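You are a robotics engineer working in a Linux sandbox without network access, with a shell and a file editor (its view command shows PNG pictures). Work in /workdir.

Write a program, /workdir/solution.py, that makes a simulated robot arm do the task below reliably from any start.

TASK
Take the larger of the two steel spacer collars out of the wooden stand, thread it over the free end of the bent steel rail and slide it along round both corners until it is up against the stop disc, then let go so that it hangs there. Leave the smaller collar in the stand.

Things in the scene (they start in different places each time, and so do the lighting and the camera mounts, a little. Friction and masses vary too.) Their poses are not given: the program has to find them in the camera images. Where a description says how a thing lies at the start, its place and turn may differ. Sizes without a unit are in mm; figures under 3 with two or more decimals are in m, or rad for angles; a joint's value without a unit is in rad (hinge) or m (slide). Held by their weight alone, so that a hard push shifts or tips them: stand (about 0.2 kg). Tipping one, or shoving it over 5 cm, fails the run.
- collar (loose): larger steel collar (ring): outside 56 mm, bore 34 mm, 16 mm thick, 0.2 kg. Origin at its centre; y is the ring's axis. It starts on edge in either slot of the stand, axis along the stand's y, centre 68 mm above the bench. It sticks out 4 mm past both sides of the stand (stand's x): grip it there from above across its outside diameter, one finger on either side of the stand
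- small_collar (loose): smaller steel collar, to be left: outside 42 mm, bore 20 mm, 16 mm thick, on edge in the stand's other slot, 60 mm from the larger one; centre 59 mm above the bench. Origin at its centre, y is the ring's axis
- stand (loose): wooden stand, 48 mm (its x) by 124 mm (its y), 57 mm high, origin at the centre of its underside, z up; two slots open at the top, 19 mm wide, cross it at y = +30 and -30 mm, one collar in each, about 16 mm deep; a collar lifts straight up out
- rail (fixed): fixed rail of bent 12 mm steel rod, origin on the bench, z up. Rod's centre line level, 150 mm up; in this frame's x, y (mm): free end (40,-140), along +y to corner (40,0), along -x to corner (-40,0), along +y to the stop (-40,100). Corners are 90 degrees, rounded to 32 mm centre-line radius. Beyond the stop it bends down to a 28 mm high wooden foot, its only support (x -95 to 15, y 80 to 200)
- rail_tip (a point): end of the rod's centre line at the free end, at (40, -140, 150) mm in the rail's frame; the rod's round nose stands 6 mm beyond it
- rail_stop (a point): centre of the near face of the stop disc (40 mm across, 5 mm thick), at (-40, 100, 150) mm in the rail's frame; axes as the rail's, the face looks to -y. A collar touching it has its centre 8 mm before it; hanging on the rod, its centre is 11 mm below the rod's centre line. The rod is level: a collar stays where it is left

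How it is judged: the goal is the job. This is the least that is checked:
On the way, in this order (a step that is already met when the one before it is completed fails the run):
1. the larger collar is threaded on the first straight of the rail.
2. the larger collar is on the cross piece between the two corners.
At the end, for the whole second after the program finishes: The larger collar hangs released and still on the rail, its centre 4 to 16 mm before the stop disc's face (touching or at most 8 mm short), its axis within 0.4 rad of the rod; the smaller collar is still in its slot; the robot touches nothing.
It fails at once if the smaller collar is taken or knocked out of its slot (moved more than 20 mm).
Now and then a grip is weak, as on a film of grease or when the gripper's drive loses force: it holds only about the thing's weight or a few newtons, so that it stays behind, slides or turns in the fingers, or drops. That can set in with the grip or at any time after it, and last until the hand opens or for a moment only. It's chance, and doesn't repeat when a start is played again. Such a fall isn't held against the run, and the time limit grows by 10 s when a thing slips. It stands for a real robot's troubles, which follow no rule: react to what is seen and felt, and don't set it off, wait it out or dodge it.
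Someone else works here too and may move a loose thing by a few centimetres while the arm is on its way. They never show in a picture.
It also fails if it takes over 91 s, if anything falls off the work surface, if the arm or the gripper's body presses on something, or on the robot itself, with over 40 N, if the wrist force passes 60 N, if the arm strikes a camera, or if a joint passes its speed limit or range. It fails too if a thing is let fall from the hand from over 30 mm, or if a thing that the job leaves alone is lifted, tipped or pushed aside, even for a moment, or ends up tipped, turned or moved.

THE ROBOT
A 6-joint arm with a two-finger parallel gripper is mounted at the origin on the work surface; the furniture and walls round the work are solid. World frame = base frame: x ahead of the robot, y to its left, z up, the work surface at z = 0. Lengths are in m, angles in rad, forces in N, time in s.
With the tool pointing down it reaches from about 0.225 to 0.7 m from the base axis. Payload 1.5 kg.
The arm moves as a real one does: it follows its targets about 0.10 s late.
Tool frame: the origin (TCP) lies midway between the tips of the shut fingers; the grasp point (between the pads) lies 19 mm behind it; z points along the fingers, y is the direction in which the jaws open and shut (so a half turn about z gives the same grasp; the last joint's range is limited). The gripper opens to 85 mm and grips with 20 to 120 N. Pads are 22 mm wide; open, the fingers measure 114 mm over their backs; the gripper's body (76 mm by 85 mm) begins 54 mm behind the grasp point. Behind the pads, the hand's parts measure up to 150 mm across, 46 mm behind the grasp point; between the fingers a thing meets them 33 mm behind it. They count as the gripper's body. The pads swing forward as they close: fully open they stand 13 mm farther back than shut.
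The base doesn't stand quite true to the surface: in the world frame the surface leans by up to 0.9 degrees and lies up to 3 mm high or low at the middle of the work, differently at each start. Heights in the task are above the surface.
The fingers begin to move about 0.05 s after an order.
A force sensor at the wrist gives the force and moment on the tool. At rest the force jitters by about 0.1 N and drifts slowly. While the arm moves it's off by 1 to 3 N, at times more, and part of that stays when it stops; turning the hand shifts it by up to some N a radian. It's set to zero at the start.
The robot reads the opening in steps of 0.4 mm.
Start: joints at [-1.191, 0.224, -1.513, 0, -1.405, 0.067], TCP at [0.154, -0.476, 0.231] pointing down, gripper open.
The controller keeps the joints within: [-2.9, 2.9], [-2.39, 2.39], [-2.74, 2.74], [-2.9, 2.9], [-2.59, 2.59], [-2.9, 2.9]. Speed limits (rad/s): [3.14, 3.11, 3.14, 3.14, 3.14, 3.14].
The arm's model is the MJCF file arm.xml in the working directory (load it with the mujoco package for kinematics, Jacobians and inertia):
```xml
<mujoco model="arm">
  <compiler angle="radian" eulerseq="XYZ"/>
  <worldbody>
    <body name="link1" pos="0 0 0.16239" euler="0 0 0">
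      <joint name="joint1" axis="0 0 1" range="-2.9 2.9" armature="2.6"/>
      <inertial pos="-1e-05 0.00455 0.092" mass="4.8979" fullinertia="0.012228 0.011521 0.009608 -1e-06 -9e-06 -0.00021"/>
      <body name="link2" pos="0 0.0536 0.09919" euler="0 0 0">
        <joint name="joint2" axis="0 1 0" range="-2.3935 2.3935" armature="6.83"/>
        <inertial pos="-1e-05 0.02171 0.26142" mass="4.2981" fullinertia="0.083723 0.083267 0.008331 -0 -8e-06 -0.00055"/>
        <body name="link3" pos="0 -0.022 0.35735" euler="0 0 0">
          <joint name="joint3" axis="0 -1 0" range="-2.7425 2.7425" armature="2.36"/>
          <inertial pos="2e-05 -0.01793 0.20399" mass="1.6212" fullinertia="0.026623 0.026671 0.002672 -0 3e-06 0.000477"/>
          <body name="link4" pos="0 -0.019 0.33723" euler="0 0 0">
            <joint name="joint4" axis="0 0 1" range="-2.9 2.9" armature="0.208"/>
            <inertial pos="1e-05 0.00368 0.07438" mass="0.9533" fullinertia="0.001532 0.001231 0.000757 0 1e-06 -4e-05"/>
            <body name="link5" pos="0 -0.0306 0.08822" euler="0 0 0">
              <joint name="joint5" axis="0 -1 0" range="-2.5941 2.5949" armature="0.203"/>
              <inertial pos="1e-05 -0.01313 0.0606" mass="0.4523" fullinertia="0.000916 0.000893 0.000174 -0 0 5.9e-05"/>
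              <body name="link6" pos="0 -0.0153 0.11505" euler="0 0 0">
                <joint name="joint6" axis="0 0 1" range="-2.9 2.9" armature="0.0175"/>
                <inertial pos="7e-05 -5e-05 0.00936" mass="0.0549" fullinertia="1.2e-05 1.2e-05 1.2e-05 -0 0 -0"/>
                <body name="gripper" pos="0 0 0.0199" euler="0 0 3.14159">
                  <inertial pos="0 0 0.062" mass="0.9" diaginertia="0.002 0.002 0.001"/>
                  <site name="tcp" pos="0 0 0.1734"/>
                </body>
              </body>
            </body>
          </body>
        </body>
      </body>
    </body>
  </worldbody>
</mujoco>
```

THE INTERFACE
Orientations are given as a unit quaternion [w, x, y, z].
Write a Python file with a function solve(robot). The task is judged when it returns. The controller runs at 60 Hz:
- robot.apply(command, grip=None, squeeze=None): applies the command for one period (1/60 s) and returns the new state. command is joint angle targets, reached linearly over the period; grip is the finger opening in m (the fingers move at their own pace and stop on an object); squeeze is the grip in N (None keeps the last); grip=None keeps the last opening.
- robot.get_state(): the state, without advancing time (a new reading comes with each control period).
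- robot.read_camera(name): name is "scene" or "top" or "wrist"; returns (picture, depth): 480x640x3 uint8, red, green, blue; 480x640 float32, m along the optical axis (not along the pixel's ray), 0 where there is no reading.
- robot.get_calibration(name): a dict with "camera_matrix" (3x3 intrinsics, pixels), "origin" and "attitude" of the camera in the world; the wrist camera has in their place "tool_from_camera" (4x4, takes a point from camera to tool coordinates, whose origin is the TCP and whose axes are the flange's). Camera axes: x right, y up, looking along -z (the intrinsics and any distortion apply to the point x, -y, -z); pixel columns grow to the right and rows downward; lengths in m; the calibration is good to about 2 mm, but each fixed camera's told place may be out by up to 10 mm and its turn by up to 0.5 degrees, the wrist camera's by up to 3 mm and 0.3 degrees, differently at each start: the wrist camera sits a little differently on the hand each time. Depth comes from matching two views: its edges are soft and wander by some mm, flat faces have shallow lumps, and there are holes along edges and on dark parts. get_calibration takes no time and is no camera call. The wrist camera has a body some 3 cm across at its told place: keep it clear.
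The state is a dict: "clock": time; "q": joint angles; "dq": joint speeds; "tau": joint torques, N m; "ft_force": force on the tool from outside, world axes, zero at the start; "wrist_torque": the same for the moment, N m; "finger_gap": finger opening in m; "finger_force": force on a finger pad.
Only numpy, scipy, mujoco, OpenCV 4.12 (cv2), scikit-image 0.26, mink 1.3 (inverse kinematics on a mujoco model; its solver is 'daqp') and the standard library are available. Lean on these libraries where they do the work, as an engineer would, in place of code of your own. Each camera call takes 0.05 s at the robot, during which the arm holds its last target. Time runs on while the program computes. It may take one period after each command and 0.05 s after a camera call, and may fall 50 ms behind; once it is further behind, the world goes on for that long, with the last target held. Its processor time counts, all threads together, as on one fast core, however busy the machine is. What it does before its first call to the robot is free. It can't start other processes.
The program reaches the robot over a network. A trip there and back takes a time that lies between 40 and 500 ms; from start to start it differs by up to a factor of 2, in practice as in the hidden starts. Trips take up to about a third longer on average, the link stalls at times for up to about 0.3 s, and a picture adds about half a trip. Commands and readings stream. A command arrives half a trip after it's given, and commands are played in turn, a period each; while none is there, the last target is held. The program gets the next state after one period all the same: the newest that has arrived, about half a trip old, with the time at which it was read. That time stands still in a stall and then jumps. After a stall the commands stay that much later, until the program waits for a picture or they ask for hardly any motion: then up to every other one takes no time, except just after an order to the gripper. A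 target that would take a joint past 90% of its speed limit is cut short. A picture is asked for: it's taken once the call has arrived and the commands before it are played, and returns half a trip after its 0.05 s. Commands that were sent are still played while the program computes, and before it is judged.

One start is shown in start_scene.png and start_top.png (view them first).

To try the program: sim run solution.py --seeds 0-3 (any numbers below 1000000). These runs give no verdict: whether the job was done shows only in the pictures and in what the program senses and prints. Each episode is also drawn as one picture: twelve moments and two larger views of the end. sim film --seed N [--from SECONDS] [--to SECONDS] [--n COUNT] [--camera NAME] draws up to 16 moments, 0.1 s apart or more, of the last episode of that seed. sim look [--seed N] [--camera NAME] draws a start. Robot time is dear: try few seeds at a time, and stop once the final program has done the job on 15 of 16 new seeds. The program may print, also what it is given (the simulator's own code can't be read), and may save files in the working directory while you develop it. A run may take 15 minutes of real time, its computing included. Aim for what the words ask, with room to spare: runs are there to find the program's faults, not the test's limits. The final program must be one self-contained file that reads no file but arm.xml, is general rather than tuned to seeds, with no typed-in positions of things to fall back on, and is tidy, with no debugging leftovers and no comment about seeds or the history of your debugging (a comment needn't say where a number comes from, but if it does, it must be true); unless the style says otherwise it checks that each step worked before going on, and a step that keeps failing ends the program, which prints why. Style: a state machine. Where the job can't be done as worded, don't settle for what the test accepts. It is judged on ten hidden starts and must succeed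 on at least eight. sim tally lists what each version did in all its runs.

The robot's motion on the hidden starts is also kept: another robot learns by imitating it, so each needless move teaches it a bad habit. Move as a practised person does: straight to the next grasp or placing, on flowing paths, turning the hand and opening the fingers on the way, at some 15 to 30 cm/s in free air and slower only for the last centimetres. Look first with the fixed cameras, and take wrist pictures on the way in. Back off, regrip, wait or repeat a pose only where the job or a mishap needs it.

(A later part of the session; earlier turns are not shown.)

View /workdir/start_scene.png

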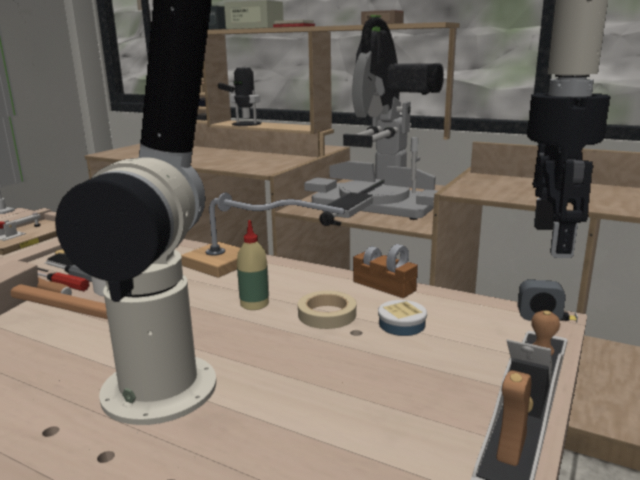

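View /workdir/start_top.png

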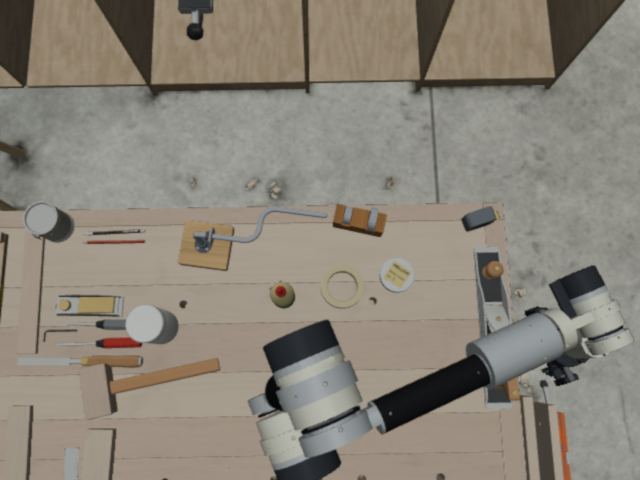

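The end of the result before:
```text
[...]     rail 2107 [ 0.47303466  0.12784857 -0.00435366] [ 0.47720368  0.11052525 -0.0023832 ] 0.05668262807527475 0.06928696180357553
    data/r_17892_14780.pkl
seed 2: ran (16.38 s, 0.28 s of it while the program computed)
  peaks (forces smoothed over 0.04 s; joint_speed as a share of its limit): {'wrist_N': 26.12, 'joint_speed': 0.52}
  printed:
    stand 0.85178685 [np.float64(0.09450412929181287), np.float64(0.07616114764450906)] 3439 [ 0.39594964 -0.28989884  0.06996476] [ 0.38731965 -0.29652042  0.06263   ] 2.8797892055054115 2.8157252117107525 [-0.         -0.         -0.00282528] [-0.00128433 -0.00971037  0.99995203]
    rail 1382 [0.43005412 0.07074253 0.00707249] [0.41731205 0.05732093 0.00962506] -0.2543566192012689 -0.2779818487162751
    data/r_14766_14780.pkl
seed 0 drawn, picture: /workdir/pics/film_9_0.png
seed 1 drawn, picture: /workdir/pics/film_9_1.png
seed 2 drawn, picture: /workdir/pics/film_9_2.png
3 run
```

```bash
cd /workdir; cat > v3.py <<'E'
import pickle,sys,cv2,numpy as np
rows=[]
for f in sys.argv[1:]:
    log,pics=pickle.load(open(f,'rb'));W=[p for p in pics if p['name']=='wrist'][:5]
    a=[p['rgb'][...,::-1] for p in W];b=[]
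    for p in W:
        h=cv2.applyColorMap(np.clip((p['depth']-.08)/.16*255,0,255).astype('u1'),cv2.COLORMAP_TURBO);h[p['depth']==0]=0;b.append(h)
    rows+=[np.hstack(a),np.hstack(b)]
w=max(r.shape[1] for r in rows)
im=np.vstack([np.pad(r,((0,0),(0,w-r.shape[1]),(0,0))) for r in rows]);s=min(1,1920/w)
cv2.imwrite('pics/a.png',cv2.resize(im,None,fx=s,fy=s,interpolation=cv2.INTER_AREA))
E
python v3.py data/r_16717* data/r_14766*; python -c "import matplotlib"
```

View /workdir/pics/a.png

View /workdir/pics/film_9_2.png

```text
Traceback (most recent call last):
  File "<string>", line 1, in <module>
    import matplotlib
ModuleNotFoundError: No module named 'matplotlib'
```

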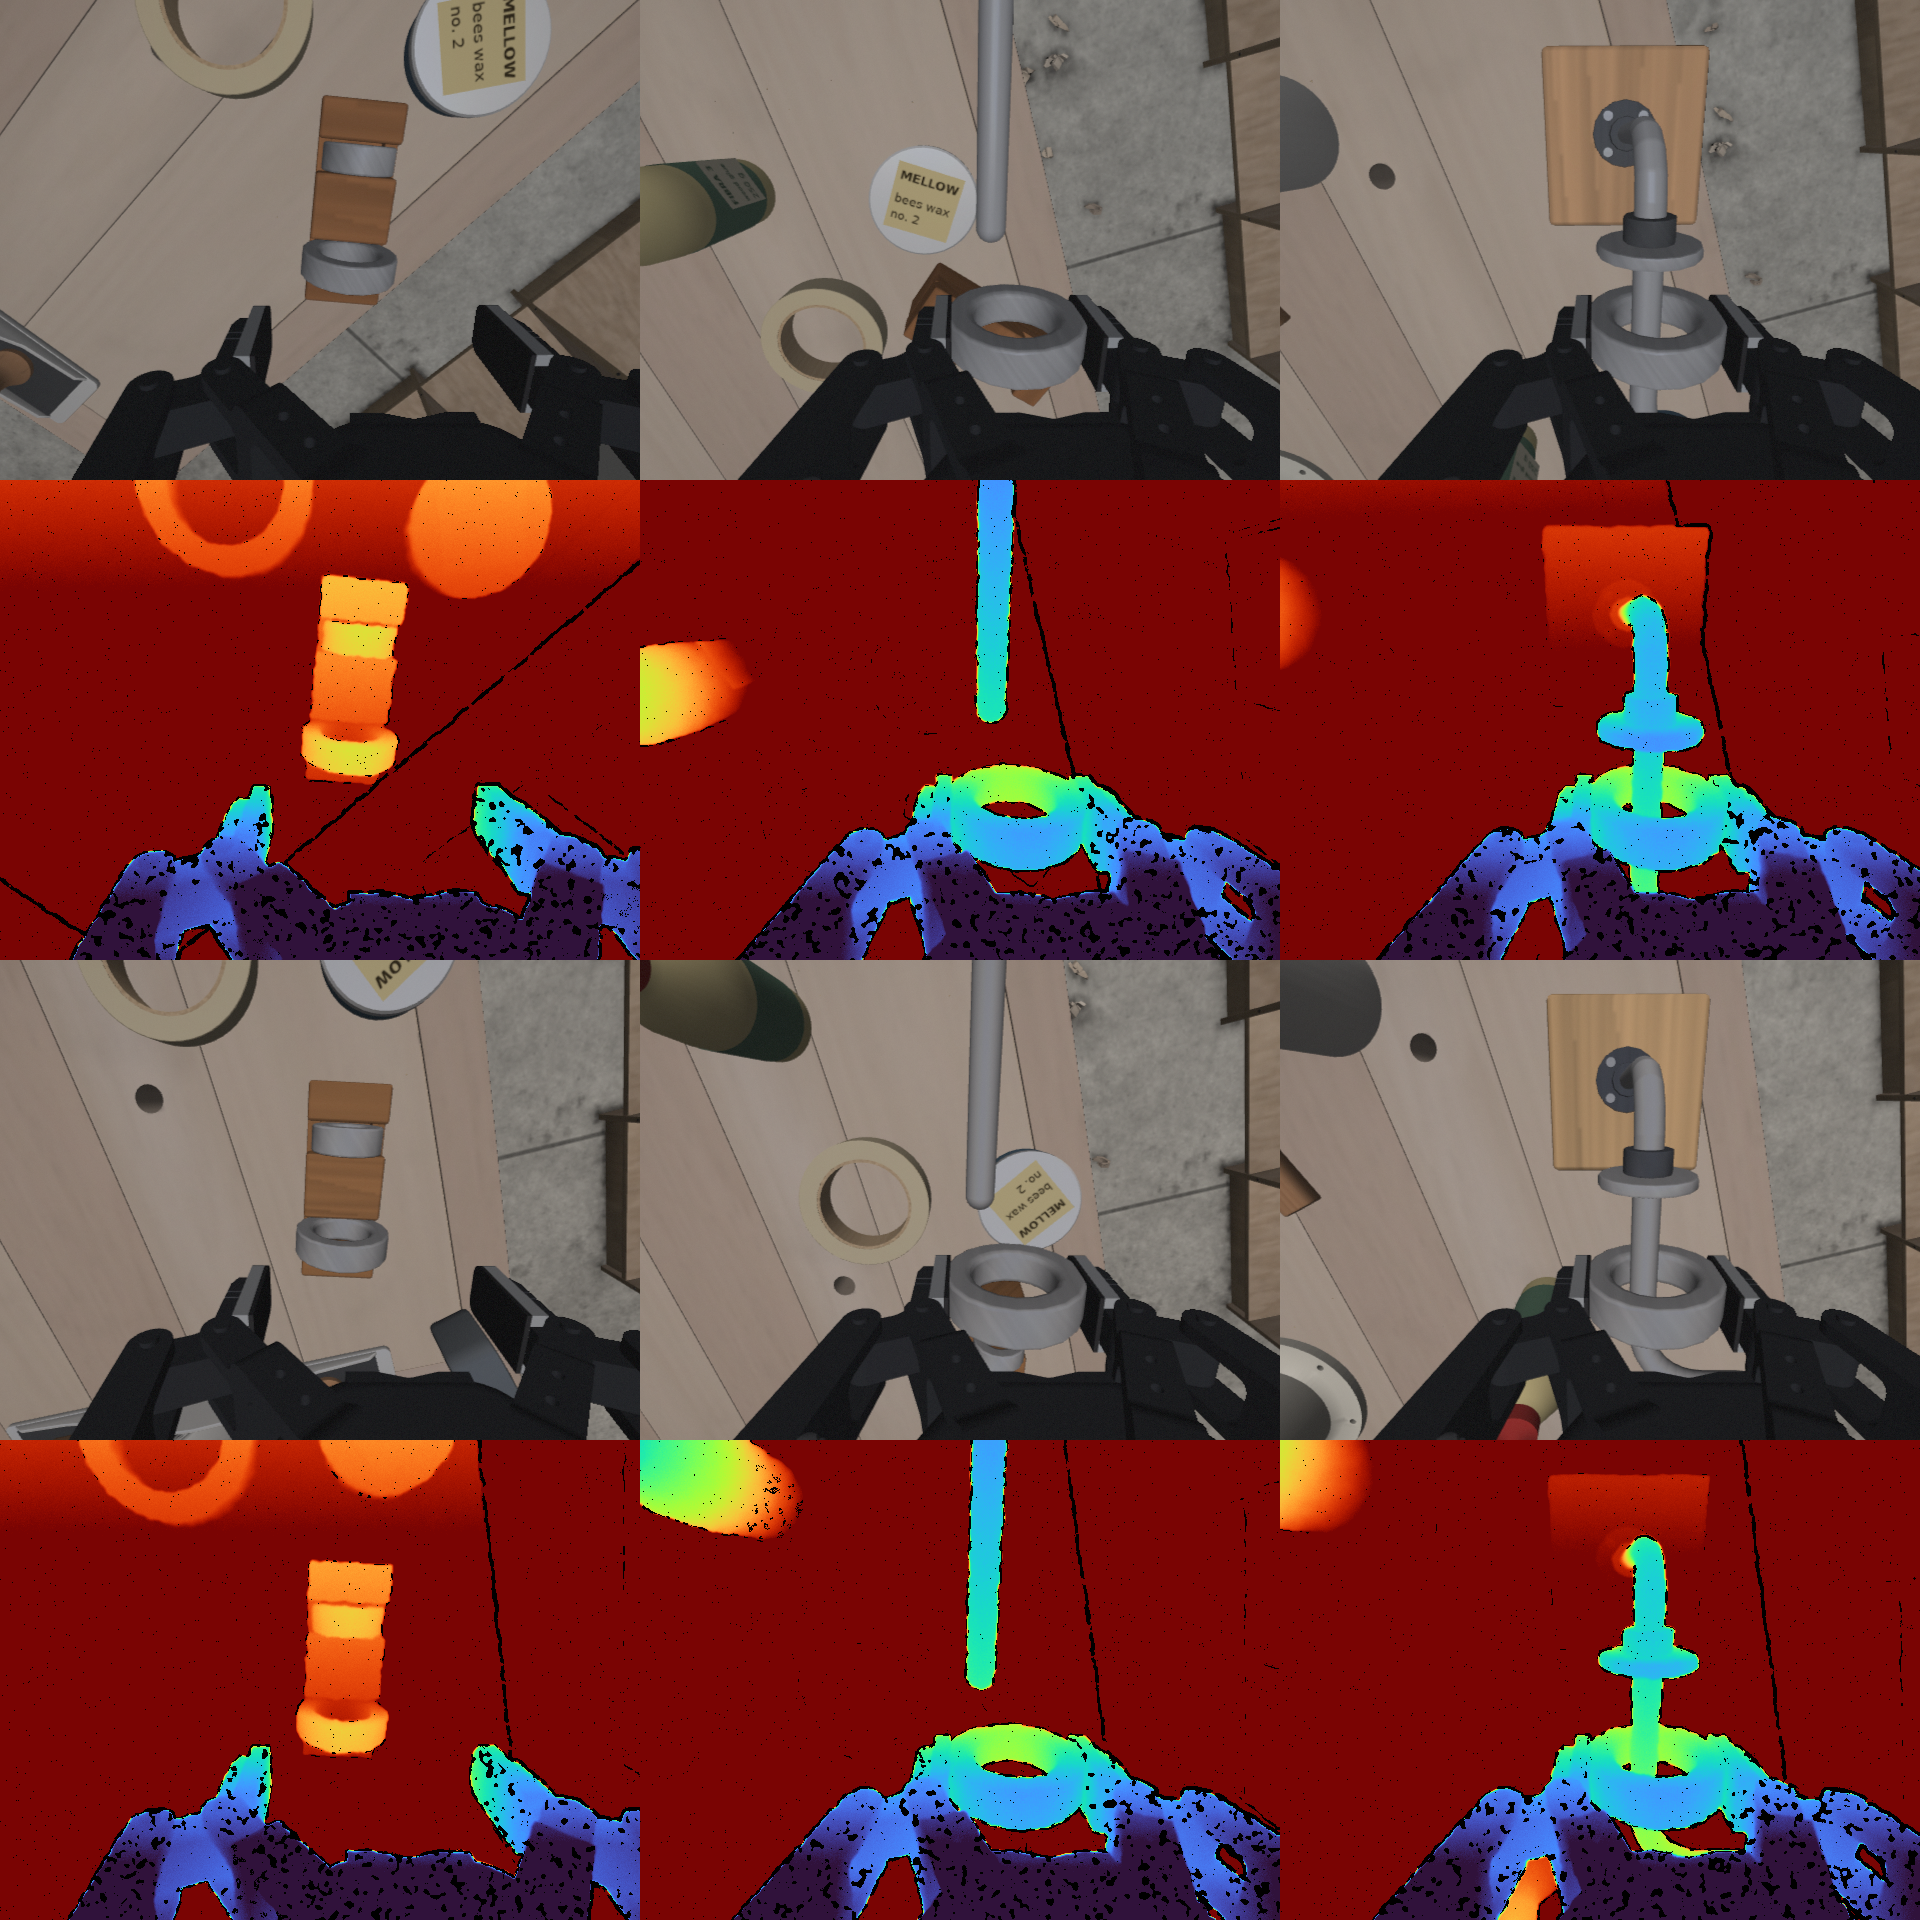

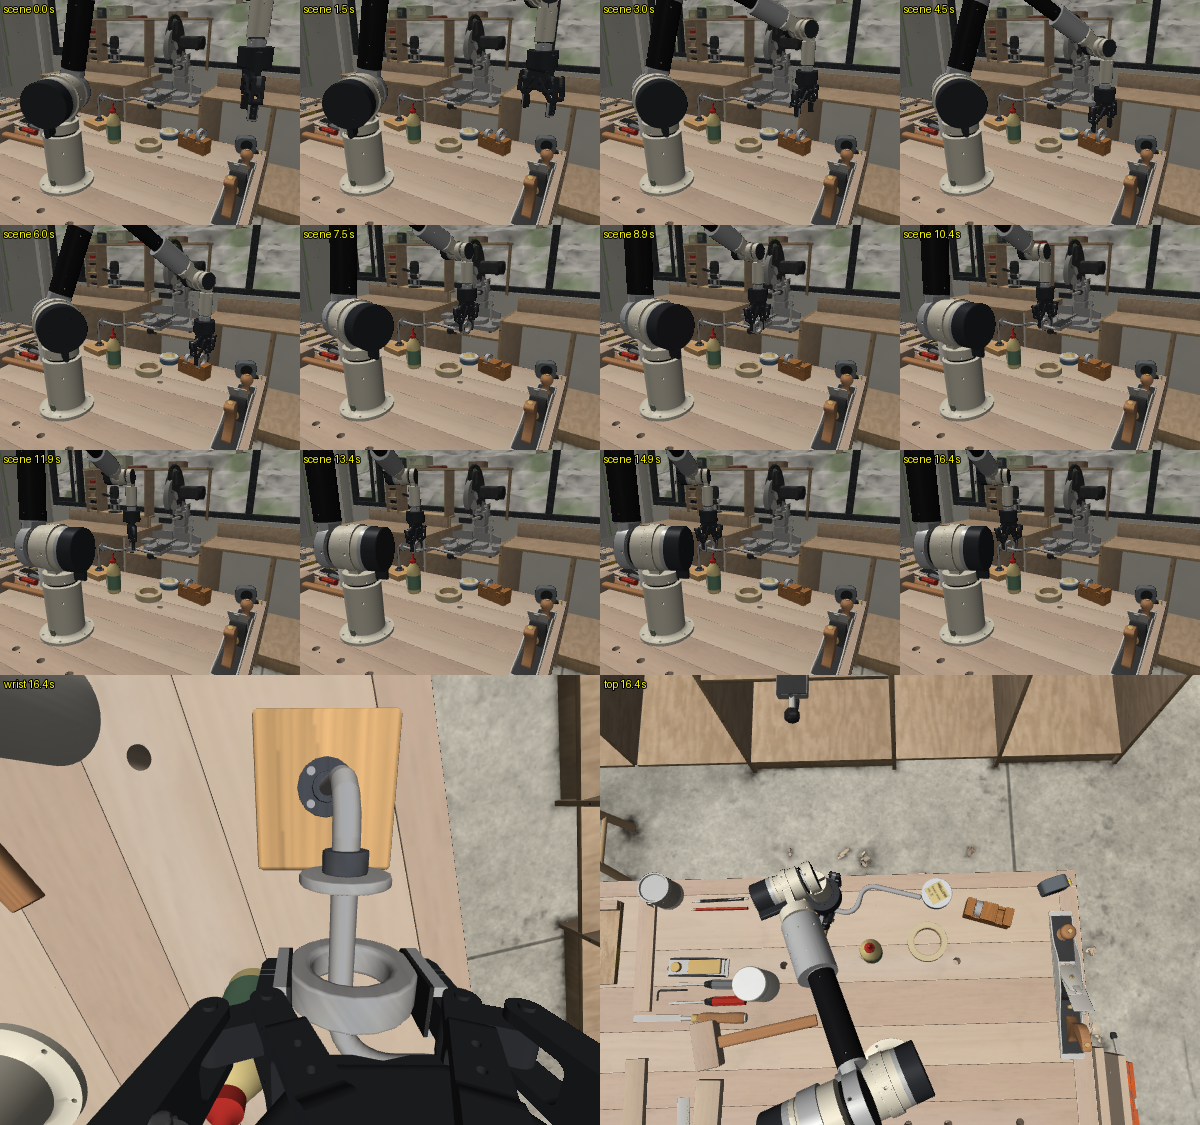

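```bash
cd /workdir; cat > v4.py <<'E'
import pickle,sys,numpy as np,mujoco
np.set_printoptions(precision=1,suppress=True,linewidth=200)
m=mujoco.MjModel.from_xml_path('arm.xml');d=mujoco.MjData(m)
def fk(q): d.qpos[:]=q;mujoco.mj_kinematics(m,d);return d.site_xpos[0].copy()
log,pics=pickle.load(open(sys.argv[1],'rb'))
st=int(sys.argv[2]) if len(sys.argv)>2 else 10
lo,hi=(float(sys.argv[3]),float(sys.argv[4])) if len(sys.argv)>3 else (0,99)
for i,(c,g,s) in enumerate(log):
    if not lo<=s['clock']<=hi: continue
    for p in pics:
        if p['i']==i: print('PIC',p['state']['clock'],(fk(p['state']['q'])-fk(log[i-1][0]))*1e3)
    if i%st==0 or g is not None: print(i,'%.2f'%s['clock'],fk(c)*1e3,(fk(s['q'])-fk(c))*1e3,'q6 %.2f'%c[5],g,'gap %.1f ff %.1f'%(s['finger_gap']*1e3,s['finger_force']),s['ft_force'],s['wrist_torque']*10)
E
python v4.py data/r_16717* 10;python v4.py data/r_14766* 10 8 16
```

```text
PIC 0.3083 [-289.9 -652.7   93.8]
0 0.59 [ 153.8 -475.5  230.7] [-0.  0. -0.] q6 0.07 None gap 85.2 ff 0.0 [-0.1  0.2 -0.1] [ 0.1 -0.   0.1]
10 0.76 [ 155.1 -474.3  230.5] [-1.3 -1.2  0.2] q6 0.05 None gap 85.2 ff 0.0 [-0.   0.1  0.1] [-0.   0.1 -0. ]
20 0.94 [ 164.5 -465.7  228.6] [-10.7  -9.8   2.1] q6 -0.04 None gap 85.2 ff 0.0 [-0.1 -0.3  0.1] [-0.2 -0.   0. ]
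30 1.07 [ 183.8 -448.   224.9] [-30.1 -27.5   5.9] q6 -0.24 None gap 85.2 ff 0.0 [-0.1  0.4 -0.1] [-0.1 -0.   0.1]
40 1.27 [ 206.  -427.7  220.6] [-45.3 -40.9   9.1] q6 -0.46 None gap 85.2 ff 0.0 [-1.4 -0.4  0. ] [-0.3  0.3 -0.1]
50 1.43 [ 228.3 -407.3  216.3] [-51.8 -46.9  10.3] q6 -0.68 None gap 85.2 ff 0.0 [-0.6 -0.6 -1.9] [0.  0.3 0. ]
60 1.60 [ 250.5 -386.9  212. ] [-50.8 -46.   10.3] q6 -0.90 None gap 85.2 ff 0.0 [-1.1  1.2  0.5] [-0.1  0.6 -0.1]
70 1.78 [ 272.7 -366.6  207.7] [-48.4 -44.   10. ] q6 -1.12 None gap 85.2 ff 0.0 [-4.   0.4 -0.7] [-0.1  0.6  0. ]
80 1.91 [ 295.  -346.2  203.4] [-53.9 -49.2  11.1] q6 -1.33 None gap 85.2 ff 0.0 [-1.2 -1.3  0.3] [-0.3  0.7  0.1]
90 2.12 [ 317.2 -325.9  199.1] [-48.5 -44.3  10.1] q6 -1.55 None gap 85.2 ff 0.0 [-1.9 -0.7  1. ] [0.3 0.  0.3]
100 2.25 [ 339.4 -305.5  194.8] [-56.9 -52.2  11.8] q6 -1.77 None gap 85.2 ff 0.0 [-1.9 -2.   1.2] [-0.8  0.9  0.2]
110 2.44 [ 361.6 -285.2  190.5] [-53.8 -49.4  11.6] q6 -1.99 None gap 85.2 ff 0.0 [-2.3 -0.9 -1.5] [-0.9  0.7  0.2]
120 2.59 [ 383.9 -264.8  186.2] [-55.6 -51.7  14.5] q6 -2.21 None gap 85.2 ff 0.0 [-3.4 -3.   0.4] [-1.   0.8  0.2]
130 2.74 [ 406.1 -244.4  181.9] [-58.2 -53.5  15.2] q6 -2.43 None gap 85.2 ff 0.0 [-1.1 -1.3 -1.9] [-1.   0.6  0.4]
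140 2.91 [ 426.6 -225.2  175.7] [-58.8 -50.9  14.3] q6 -2.62 None gap 85.2 ff 0.0 [-0.9 -4.1 -0.6] [-1.2  0.6  0.2]
150 3.10 [ 440.7 -209.9  162.1] [-47.5 -42.9  22.9] q6 -2.71 None gap 85.2 ff 0.0 [ 0.3 -2.   0.7] [-1.2  0.2  0.2]
160 3.23 [ 449.  -198.4  142.2] [-39.3 -39.5  39.4] q6 -2.70 None gap 85.2 ff 0.0 [-0.5 -5.3  0.5] [-1.   0.3  0.2]
170 3.40 [ 454.8 -189.6  125.3] [-25.1 -29.4  47.8] q6 -2.68 None gap 85.2 ff 0.0 [-0.5 -4.2  1.1] [-1.1 -0.1  0.3]
180 3.56 [ 457.2 -186.1  118.5] [-13.  -21.1  41.7] q6 -2.68 None gap 85.2 ff 0.0 [ 1.1 -5.   0.2] [-1.3 -0.1  0.2]
190 3.78 [ 457.4 -185.8  117.9] [-4.2 -6.6 12.9] q6 -2.67 None gap 85.2 ff 0.0 [ 0.3 -3.9  0.3] [-1.  -0.1  0.4]
PIC 4.4083 [ 0.2 -0.1  0.2]
200 4.42 [ 457.4 -185.8  117.9] [ 0.2 -0.1  0.2] q6 -2.67 None gap 85.2 ff 0.0 [ 0.1 -3.3  0.1] [-1.2  0.   0.2]
210 4.59 [ 456.4 -185.7  113.8] [ 1.1 -0.2  4.3] q6 -2.65 None gap 85.2 ff 0.0 [ 0.3 -3.3 -0.1] [-1.3  0.   0.2]
220 4.77 [ 453.5 -185.3   97.9] [ 4.  -0.5 20. ] q6 -2.59 None gap 85.2 ff 0.0 [-0.1 -3.8 -0. ] [-1.4 -0.2  0.1]
230 4.94 [ 452.6 -185.2   80.8] [ 4.2 -0.5 34. ] q6 -2.57 None gap 85.2 ff 0.0 [ 0.8 -3.4  1.2] [-1.2 -0.1  0.2]
240 5.09 [ 452.6 -185.2   64.2] [ 1.9  0.3 38. ] q6 -2.57 None gap 85.2 ff 0.0 [-0.6 -3.4 -0.9] [-1.2  0.1  0.3]
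250 5.27 [ 452.6 -185.2   53.6] [ 0.1  0.9 29.8] q6 -2.57 None gap 85.2 ff 0.0 [ 0.6 -4.6 -0. ] [-1.2  0.   0.1]
260 5.43 [ 452.6 -185.2   52.4] [ 0.4  0.8 15.9] q6 -2.57 0.045 gap 85.2 ff 0.0 [-0.1 -3.6 -0. ] [-1.3 -0.   0.2]
270 5.57 [ 452.6 -185.2   52.4] [-0.1  1.   4.9] q6 -2.57 None gap 85.2 ff 0.0 [-0.6 -4.   0.2] [-1.1  0.   0.3]
280 5.77 [ 452.6 -185.2   52.4] [ 0.2  0.9 -0.2] q6 -2.57 None gap 84.1 ff 0.0 [ 0.2 -3.7 -0.3] [-1.1 -0.1  0.4]
290 5.93 [ 452.6 -185.2   52.4] [ 0.3  0.8 -0.2] q6 -2.57 None gap 61.6 ff 0.0 [ 0.2 -3.1 -0.1] [-1.1 -0.1  0.5]
300 6.10 [ 452.6 -185.2   52.4] [ 0.   0.1 -0.2] q6 -2.57 None gap 51.7 ff 54.0 [-0.6 -3.3  2.4] [-0.9  0.8  0.2]
310 6.22 [ 452.6 -185.2   52.4] [ 0.   0.1 -0.2] q6 -2.57 None gap 51.7 ff 54.0 [-0.7 -3.4  1.6] [-0.7  0.6  0.3]
320 6.44 [ 452.6 -185.2   52.4] [-0.   0.  -0.2] q6 -2.57 None gap 51.7 ff 53.9 [-0.6 -3.2  1.6] [-0.5  0.4  0.5]
330 6.59 [ 452.6 -185.2   52.4] [-0.   0.  -0.2] q6 -2.57 None gap 51.7 ff 53.9 [-0.4 -3.1  1.6] [-0.6  0.4  0.3]
340 6.75 [ 452.6 -185.2   54.5] [-0.   0.  -2.3] q6 -2.57 None gap 51.7 ff 53.9 [-0.3 -3.1  1.8] [-0.5  0.4  0.3]
350 6.92 [ 452.6 -185.2   71.3] [ -0.    0.  -19.1] q6 -2.57 None gap 51.7 ff 53.9 [-0.5 -3.   1.4] [-0.6  0.4  0.3]
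360 7.10 [ 452.6 -184.8   96. ] [ -0.   -0.3 -43.7] q6 -2.57 None gap 51.7 ff 53.9 [-0.5 -3.   1.6] [-0.6  0.4  0.2]
370 7.27 [ 452.6 -173.1  114.7] [ -3.8 -10.9 -55.6] q6 -2.43 None gap 51.7 ff 53.4 [-1.  -3.1 -3.9] [-1.9 -0.1  0.2]
380 7.43 [ 452.6 -145.1  124.6] [ -1.9 -39.5 -39.2] q6 -2.11 None gap 51.7 ff 53.4 [-0.2 -2.7 -2. ] [-1.2 -0.4  0.4]
390 7.60 [ 452.6 -115.4  133.6] [ -2.3 -66.  -26. ] q6 -1.76 None gap 51.7 ff 53.4 [-0.3 -4.4 -2.6] [-2.5  0.1  0.3]
400 7.75 [452.7 -89.4 141.5] [  1.6 -72.7 -19.6] q6 -1.46 None gap 51.7 ff 53.4 [-1.5 -3.7 -1. ] [-1.7 -0.3  0.3]
410 7.94 [452.7 -81.9 143.8] [  1.5 -45.6 -11.5] q6 -1.37 None gap 51.7 ff 53.4 [-1.9 -2.7 -1. ] [-1.1  0.5  0.2]
420 8.07 [452.7 -81.8 143.8] [  1.8 -24.8  -5.1] q6 -1.37 None gap 51.7 ff 53.4 [-1.5 -1.7 -2.7] [-1.   0.4  0.4]
PIC 8.575 [ 0.5 -1.4  0.6]
430 8.72 [452.6 -81.1 143.4] [ 0.4 -1.3  0.7] q6 -1.37 None gap 51.7 ff 53.4 [-1.6 -3.2 -2. ] [-1.   0.6  0.4]
440 8.87 [451.5 -74.3 139.5] [ 1.4 -7.7  4.6] q6 -1.35 None gap 51.7 ff 53.4 [-1.8 -3.  -2.5] [-1.   0.6  0.5]
450 9.05 [451.2 -64.2 135.2] [  1.3 -17.1   8.5] q6 -1.33 None gap 51.7 ff 53.4 [-2.  -3.8 -2.1] [-1.1  0.4  0.4]
460 9.22 [453.4 -56.  134.8] [ -3.8 -19.3   4.9] q6 -1.31 None gap 51.7 ff 53.4 [-2.3 -4.  -2.7] [-1.2  0.7  0.4]
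470 9.38 [455.9 -48.1 134.8] [ -6.2 -17.9   0.5] q6 -1.29 None gap 51.7 ff 53.4 [-1.9 -3.  -2.3] [-0.9  0.7  0.2]
480 9.54 [458.5 -40.1 134.9] [ -6.8 -17.5  -0. ] q6 -1.28 None gap 51.7 ff 53.4 [-1.5 -3.  -3. ] [-0.9  0.5  0.2]
490 9.70 [461.  -32.2 135. ] [ -8.4 -18.6  -0.1] q6 -1.26 None gap 51.7 ff 53.4 [-1.8 -3.  -2.6] [-1.   0.7  0.3]
500 9.82 [463.5 -24.2 135. ] [ -8.1 -21.    0.1] q6 -1.24 None gap 51.7 ff 53.4 [-1.2 -3.  -2.4] [-1.1  0.5  0.4]
510 10.03 [466.1 -16.3 135.1] [ -6.3 -19.5  -0.2] q6 -1.23 None gap 51.7 ff 53.4 [-1.9 -2.1 -3.5] [-0.9  0.7  0.2]
520 10.20 [468.6  -8.4 135.2] [ -5.5 -19.1  -0.2] q6 -1.21 None gap 51.7 ff 53.4 [-2.1 -2.7 -2.7] [-1.   0.6  0.2]
530 10.38 [471.1  -0.4 135.2] [ -4.7 -18.2  -0.2] q6 -1.19 None gap 51.7 ff 53.4 [-1.9 -3.1 -2.6] [-1.1  0.6  0.2]
540 10.55 [473.6   7.5 135.3] [ -5.3 -18.2  -0.2] q6 -1.18 None gap 51.7 ff 53.4 [-1.4 -3.2 -1.9] [-1.   0.7  0.4]
550 10.72 [476.2  15.5 135.4] [ -5.6 -18.3  -0.2] q6 -1.16 None gap 51.7 ff 53.4 [-1.7 -3.4 -1.2] [-1.1  0.6  0.4]
560 10.88 [478.7  23.4 135.4] [ -5.8 -18.7  -0.2] q6 -1.14 None gap 51.7 ff 53.4 [-2.  -3.4 -2.3] [-1.1  0.6  0.4]
570 11.01 [481.2  31.3 135.5] [ -6.4 -20.2  -0.2] q6 -1.13 None gap 51.7 ff 53.4 [-1.7 -3.3 -2.3] [-1.1  0.7  0.3]
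580 11.20 [483.7  39.3 135.6] [ -6.1 -19.1  -0.2] q6 -1.11 None gap 51.7 ff 53.4 [-2.4 -2.5 -2.8] [-1.1  0.6  0.3]
590 11.38 [486.3  47.2 135.6] [ -5.9 -18.7  -0.2] q6 -1.10 None gap 51.7 ff 53.4 [-1.8 -3.7 -2.3] [-1.1  0.5  0.3]
600 11.51 [488.8  55.2 135.7] [ -6.5 -20.3  -0.2] q6 -1.09 None gap 51.7 ff 53.4 [-1.6 -3.1 -3.1] [-0.9  0.6  0.3]
610 11.70 [491.   63.2 135.8] [ -5.8 -19.1  -0.2] q6 -1.17 None gap 51.7 ff 53.4 [-2.  -3.6 -2.1] [-1.2  0.5  0.5]
620 11.88 [491.8  71.4 135.8] [ -3.9 -19.   -0.2] q6 -1.39 None gap 51.7 ff 53.4 [-2.2 -3.7 -2.6] [-1.1  0.4  0.3]
630 12.05 [490.4  79.5 135.9] [  0.  -18.8  -0.2] q6 -1.64 None gap 51.7 ff 53.4 [-1.7 -2.8 -3.3] [-1.   0.6  0.4]
640 12.22 [487.  87. 136.] [  4.8 -18.2  -0.3] q6 -1.88 None gap 51.7 ff 53.4 [-1.2 -4.1 -1.5] [-1.1  0.5  0.5]
650 12.38 [481.8  93.4 136.1] [  9.5 -16.7  -0.3] q6 -2.13 None gap 51.7 ff 53.4 [-1.2 -3.2 -3.4] [-1.3  0.1  0.4]
660 12.54 [475.1  98.3 136.1] [ 14.8 -13.4  -0.4] q6 -2.37 None gap 51.7 ff 53.4 [-0.3 -2.4 -1.7] [-1.3  0.4  0.4]
670 12.71 [467.5 101.5 136.2] [18.9 -9.5 -0.7] q6 -2.53 None gap 51.7 ff 53.4 [-0.3 -4.7 -1.8] [-1.2 -0.2  0.4]
680 12.88 [459.5 104.  136.2] [19.2 -6.6 -0.8] q6 -2.54 None gap 51.7 ff 53.4 [-0.3 -2.8 -2. ] [-0.9 -0.4  0.4]
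690 13.03 [451.7 106.9 136.2] [20.  -6.4 -0.7] q6 -2.42 None gap 51.7 ff 53.4 [ 1.2 -4.4 -2.3] [-1.  -0.3  0.4]
700 13.18 [444.6 111.1 136.3] [20.3 -8.1 -0.7] q6 -2.16 None gap 51.7 ff 53.4 [ 1.  -2.9 -1.9] [-0.9 -0.5  0.4]
710 13.38 [438.8 117.  136.4] [ 15.8 -11.1  -0.4] q6 -1.88 None gap 51.7 ff 53.4 [ 0.9 -2.4 -2.8] [-1.3 -0.3  0.3]
720 13.55 [434.8 124.2 136.4] [ 12.2 -14.4  -0.1] q6 -1.61 None gap 51.7 ff 53.4 [ 0.1 -2.6 -2.2] [-1.2 -0.1  0.3]
730 13.65 [432.7 132.1 136.5] [ 10.4 -19.4  -0.2] q6 -1.33 None gap 51.7 ff 53.4 [-0.6 -3.5 -2.8] [-1.  -0.2  0.4]
740 13.86 [432.7 140.4 136.6] [  3.9 -19.6  -0.1] q6 -1.05 None gap 51.7 ff 53.4 [-1.4 -3.5 -2.4] [-1.2  0.2  0.4]
750 14.04 [434.6 148.5 136.7] [ -1.3 -19.2  -0. ] q6 -0.88 None gap 51.7 ff 53.4 [-1.2 -2.8 -2.2] [-1.1  0.5  0.3]
760 14.20 [437.1 156.4 136.7] [ -6.  -20.   -0.1] q6 -0.85 None gap 51.7 ff 53.4 [-1.4 -2.9 -2.2] [-1.   0.4  0.4]
770 14.32 [439.6 164.4 136.8] [ -8.9 -22.2   0. ] q6 -0.83 None gap 51.7 ff 53.4 [-1.7 -2.8 -2.6] [-1.2  0.9  0.4]
780 14.53 [442.1 172.2 136.9] [ -7.5 -19.6   0.2] q6 -0.82 None gap 51.7 ff 53.4 [-1.5 -2.8 -1.9] [-1.1  0.6  0.1]
790 14.70 [443.6 176.8 136.9] [ -4.8 -15.5   0.2] q6 -0.81 None gap 51.7 ff 53.4 [-1.4 -2.9 -2.5] [-0.9  0.3  0.1]
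800 14.88 [443.7 177.2 136.9] [-2.3 -7.3 -0.1] q6 -0.81 None gap 51.7 ff 53.4 [-2.1 -3.7 -2.9] [-1.1  0.4  0.3]
PIC 15.45 [-0.1  0.1 -0.2]
810 15.50 [443.7 177.2 136.9] [-0.1  0.1 -0.2] q6 -0.81 None gap 51.7 ff 53.4 [-1.8 -3.3 -2.3] [-1.1  0.7  0.4]
820 15.64 [443.7 177.2 136.9] [-0.1  0.1 -0.2] q6 -0.81 None gap 51.7 ff 53.4 [-1.9 -3.3 -2.2] [-1.2  0.6  0.1]
410 8.11 [ 418.5 -118.8  141.8] [ 3.3 -2.   1.1] q6 -1.51 None gap 51.7 ff 54.2 [-0.3  0.5 -1.1] [-0.   0.1  0. ]
420 8.28 [ 411.9 -113.   140.5] [ 9.4 -7.4  2. ] q6 -1.49 None gap 51.7 ff 54.3 [-0.6  0.1 -1.2] [-0.1 -0.2 -0. ]
430 8.39 [ 412.5 -105.2  140.4] [  5.1 -13.5   0.3] q6 -1.46 None gap 51.7 ff 54.3 [ 0.5  0.3 -2.1] [-0.2 -0.3 -0. ]
440 8.57 [414.8 -97.2 140.5] [ -5.  -14.8  -0.5] q6 -1.44 None gap 51.7 ff 54.3 [-0.7 -0.1 -2.4] [-0.1  0.3 -0.1]
450 8.78 [417.1 -89.2 140.6] [ -4.8 -13.8  -0.1] q6 -1.43 None gap 51.7 ff 54.3 [-0.6 -0.1 -1.6] [-0.2 -0.1 -0. ]
460 8.92 [419.3 -81.1 140.7] [ -5.3 -15.   -0.3] q6 -1.41 None gap 51.7 ff 54.3 [-0.8  0.3 -1.8] [-0.1 -0.   0.2]
470 9.11 [421.6 -73.1 140.9] [ -5.5 -13.8  -0.4] q6 -1.39 None gap 51.7 ff 54.3 [-0.8  0.2 -1.5] [ 0.1 -0.1  0.1]
480 9.27 [423.9 -65.1 141. ] [ -5.5 -14.3  -0.2] q6 -1.37 None gap 51.7 ff 54.3 [-0.4  0.2 -1.9] [-0.2 -0.  -0.1]
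490 9.44 [426.2 -57.1 141.1] [ -4.4 -14.4  -0.2] q6 -1.35 None gap 51.7 ff 54.3 [ 0.1  0.3 -1.3] [-0.1  0.1 -0.1]
500 9.61 [428.5 -49.1 141.2] [ -4.  -14.5  -0.3] q6 -1.33 None gap 51.7 ff 54.3 [-0.5 -0.1 -1.7] [ 0.  -0.2 -0. ]
510 9.78 [430.8 -41.1 141.3] [ -3.8 -14.6  -0.3] q6 -1.31 None gap 51.7 ff 54.2 [-0.8 -0.2 -2.2] [-0.1  0.4 -0. ]
520 9.93 [433.1 -33.1 141.5] [ -4.7 -18.   -0.4] q6 -1.29 None gap 51.7 ff 54.2 [-1.1 -0.6 -2.7] [-0.5  0.5  0. ]
530 10.11 [435.3 -25.1 141.6] [ -4.6 -18.2  -0.5] q6 -1.27 None gap 51.7 ff 54.1 [-1.1 -0.2 -3.8] [-0.5  1.4 -0. ]
540 10.28 [437.6 -17.  141.7] [ -4.9 -18.   -0.5] q6 -1.26 None gap 51.7 ff 54.1 [-1.3 -0.1 -4.2] [-0.6  1.6  0.1]
550 10.39 [439.9  -9.  141.8] [ -5.8 -20.4  -0.5] q6 -1.24 None gap 51.7 ff 54.0 [-1.9  0.3 -4.2] [-0.6  1.7  0.2]
560 10.60 [442.2  -1.  141.9] [ -5.4 -18.4  -0.5] q6 -1.22 None gap 51.7 ff 53.9 [-1.9  0.2 -5.2] [-0.8  2.  -0. ]
570 10.77 [444.5   7.  142.1] [ -5.5 -18.4  -0.5] q6 -1.20 None gap 51.7 ff 53.8 [-1.8  0.1 -6. ] [-0.9  2.7  0. ]
580 10.92 [446.6  15.  142.2] [ -5.6 -19.3  -0.6] q6 -1.26 None gap 51.7 ff 53.8 [-2.4 -0.1 -6. ] [-1.   3.2 -0. ]
590 11.07 [447.3  23.3 142.3] [ -4.3 -19.9  -0.6] q6 -1.48 None gap 51.7 ff 53.6 [-2.4 -0.1 -6.9] [-1.2  3.6  0.2]
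600 11.28 [446.   31.4 142.4] [ -0.3 -18.4  -0.6] q6 -1.72 None gap 51.7 ff 53.5 [-3.   0.7 -7.8] [-1.   3.8  0.1]
610 11.39 [442.6  38.9 142.5] [  4.2 -20.3  -0.6] q6 -1.96 None gap 51.7 ff 53.5 [-3.4 -1.4 -8.6] [-0.9  3.9 -0. ]
620 11.57 [437.4  45.3 142.6] [  9.6 -17.6  -0.5] q6 -2.20 None gap 51.7 ff 53.6 [-0.5 -0.8 -7.5] [-1.3  1.2 -0.1]
630 11.75 [430.8  50.2 142.6] [ 15.7 -13.8  -0.5] q6 -2.45 None gap 51.7 ff 53.7 [-0.7  0.3 -5.5] [-0.9  1.3  0. ]
640 11.93 [423.1  53.4 142.6] [19.2 -9.1 -0.5] q6 -2.63 None gap 51.7 ff 55.4 [  7.5   2.8 -17.5] [  3.6 -14.6  -0.4]
650 12.11 [415.1  55.7 142.6] [20.3 -5.5 -1. ] q6 -2.65 None gap 51.7 ff 55.9 [  6.6   4.9 -22.4] [  7.4 -14.3  -0.7]
660 12.25 [407.2  58.2 142.6] [21.6 -4.6 -1.4] q6 -2.56 None gap 51.7 ff 56.3 [  7.2   5.9 -24.2] [ 10.2 -13.1  -0.7]
670 12.44 [399.8  62.  142.6] [19.4 -5.5 -1.5] q6 -2.31 None gap 51.7 ff 56.3 [  5.9   6.4 -24.1] [ 10.7 -11.6  -0.5]
680 12.61 [393.7  67.5 142.7] [17.5 -8.6 -1.5] q6 -2.03 None gap 51.7 ff 56.4 [  5.4   5.2 -24.6] [ 10.1 -11.6  -0.5]
690 12.76 [389.2  74.4 142.8] [ 15.2 -12.6  -1.4] q6 -1.75 None gap 51.7 ff 56.4 [  6.2   5.8 -22.6] [ 10.7 -10.6   0.1]
700 12.94 [386.6  82.2 142.9] [ 10.9 -15.1  -1. ] q6 -1.47 None gap 51.7 ff 56.8 [  4.4   4.3 -19.6] [ 7.4 -8.7  0.4]
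710 13.11 [386.1  90.4 143. ] [  6.7 -16.9  -0.5] q6 -1.19 None gap 51.7 ff 57.1 [  5.5   2.4 -17.7] [ 3.8 -9.   0.2]
720 13.24 [387.5  98.6 143.1] [  2.6 -19.2  -0.4] q6 -0.99 None gap 51.7 ff 57.5 [ -0.9  -0.9 -13. ] [-3.3  0.9  0.3]
730 13.43 [389.7 106.6 143.2] [ -2.2 -18.3  -0.7] q6 -0.94 None gap 51.7 ff 57.2 [ -4.8  -1.3 -16. ] [-5.6  6.9  0.3]
740 13.59 [392.  114.6 143.3] [ -5.7 -19.1  -0.8] q6 -0.93 None gap 51.7 ff 58.0 [-4.3 -1.5 -9.8] [-2.2  4.3  0.2]
750 13.77 [394.3 122.6 143.4] [ -6.1 -18.6  -0.9] q6 -0.91 None gap 51.7 ff 57.8 [ -3.8  -0.2 -11.4] [-1.9  5.7  0.1]
760 13.89 [395.8 128.  143.5] [ -6.1 -18.   -0.9] q6 -0.90 None gap 51.7 ff 57.6 [ -4.6  -0.3 -12.2] [-1.9  6.5  0.2]
770 14.11 [396.  128.7 143.5] [-3.2 -8.3 -0.8] q6 -0.90 None gap 51.7 ff 57.2 [ -4.2  -0.9 -15. ] [-2.6  8.   0.3]
PIC 14.5917 [-0.8  0.1 -0.8]
780 14.61 [396.  128.7 143.5] [-0.8  0.1 -0.8] q6 -0.90 None gap 51.7 ff 57.1 [ -5.2  -0.6 -16.3] [-2.4  8.1  0.2]
790 14.77 [396.  128.7 143.5] [-0.8  0.1 -0.8] q6 -0.90 None gap 51.7 ff 57.1 [ -5.2  -0.7 -16.4] [-2.5  8.3  0.2]
```

```bash
cd /workdir; cat > v5.py <<'E'
import pickle,glob,numpy as np
for f in sorted(glob.glob('data/r_*')):
    log,pics=pickle.load(open(f,'rb'));im=pics[1]['rgb'].astype(float)
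    w=(im[...,0]-im[...,2])/(im.sum(-1)+1)
    print(f,[(n,w[v-4:v+4,u-4:u+4].mean().round(3),im[v-4:v+4,u-4:u+4].mean().round()) for n,u,v in(('collar',345,283),('c2',345,300),('bench',200,200),('stand',350,215),('hand',400,450))])
    d=pics[2]['depth'];print(np.round(d[100,330:380:2]*1e3,1))
E
python v5.py
```

```text
data/r_14766_14780.pkl [('collar', np.float64(0.019), np.float64(84.0)), ('c2', np.float64(-0.014), np.float64(126.0)), ('bench', np.float64(0.056), np.float64(137.0)), ('stand', np.float64(0.243), np.float64(89.0)), ('hand', np.float64(-0.034), np.float64(26.0))]
[162.1 126.2 124.3 122.9 123.  123.1 121.5 121.6 122.3 120.9 122.6 123.4
 123.9 123.7 125.1 159.8 255.3 268.3 266.7 266.4 267.7 267.3 268.8 268.6
 267.5]
data/r_16717_14778.pkl [('collar', np.float64(-0.015), np.float64(120.0)), ('c2', np.float64(0.213), np.float64(83.0)), ('bench', np.float64(0.055), np.float64(132.0)), ('stand', np.float64(0.243), np.float64(84.0)), ('hand', np.float64(-0.042), np.float64(22.0))]
[266.1 265.  264.3   0.    0.  121.8 120.7 119.7 120.3 118.7 118.9 118.5
 119.5 119.3 120.6 119.5 120.  120.8 121.2 125.7   0.  256.1 263.2 263.8
 264.7]
data/r_17892_14780.pkl [('collar', np.float64(0.021), np.float64(109.0)), ('c2', np.float64(0.074), np.float64(85.0)), ('bench', np.float64(0.075), np.float64(147.0)), ('stand', np.float64(0.071), np.float64(148.0)), ('hand', np.float64(-0.017), np.float64(21.0))]
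[ 257.8  257.9  257.7  258.3  259.     0.     0.  1044.5 1045.5 1045.5
 1049.8 1044.9 1049.5 1046.8 1046.  1043.8 1048.1 1045.2 1045.6 1049.
    0.     0.     0.   117.5  116.8]
```

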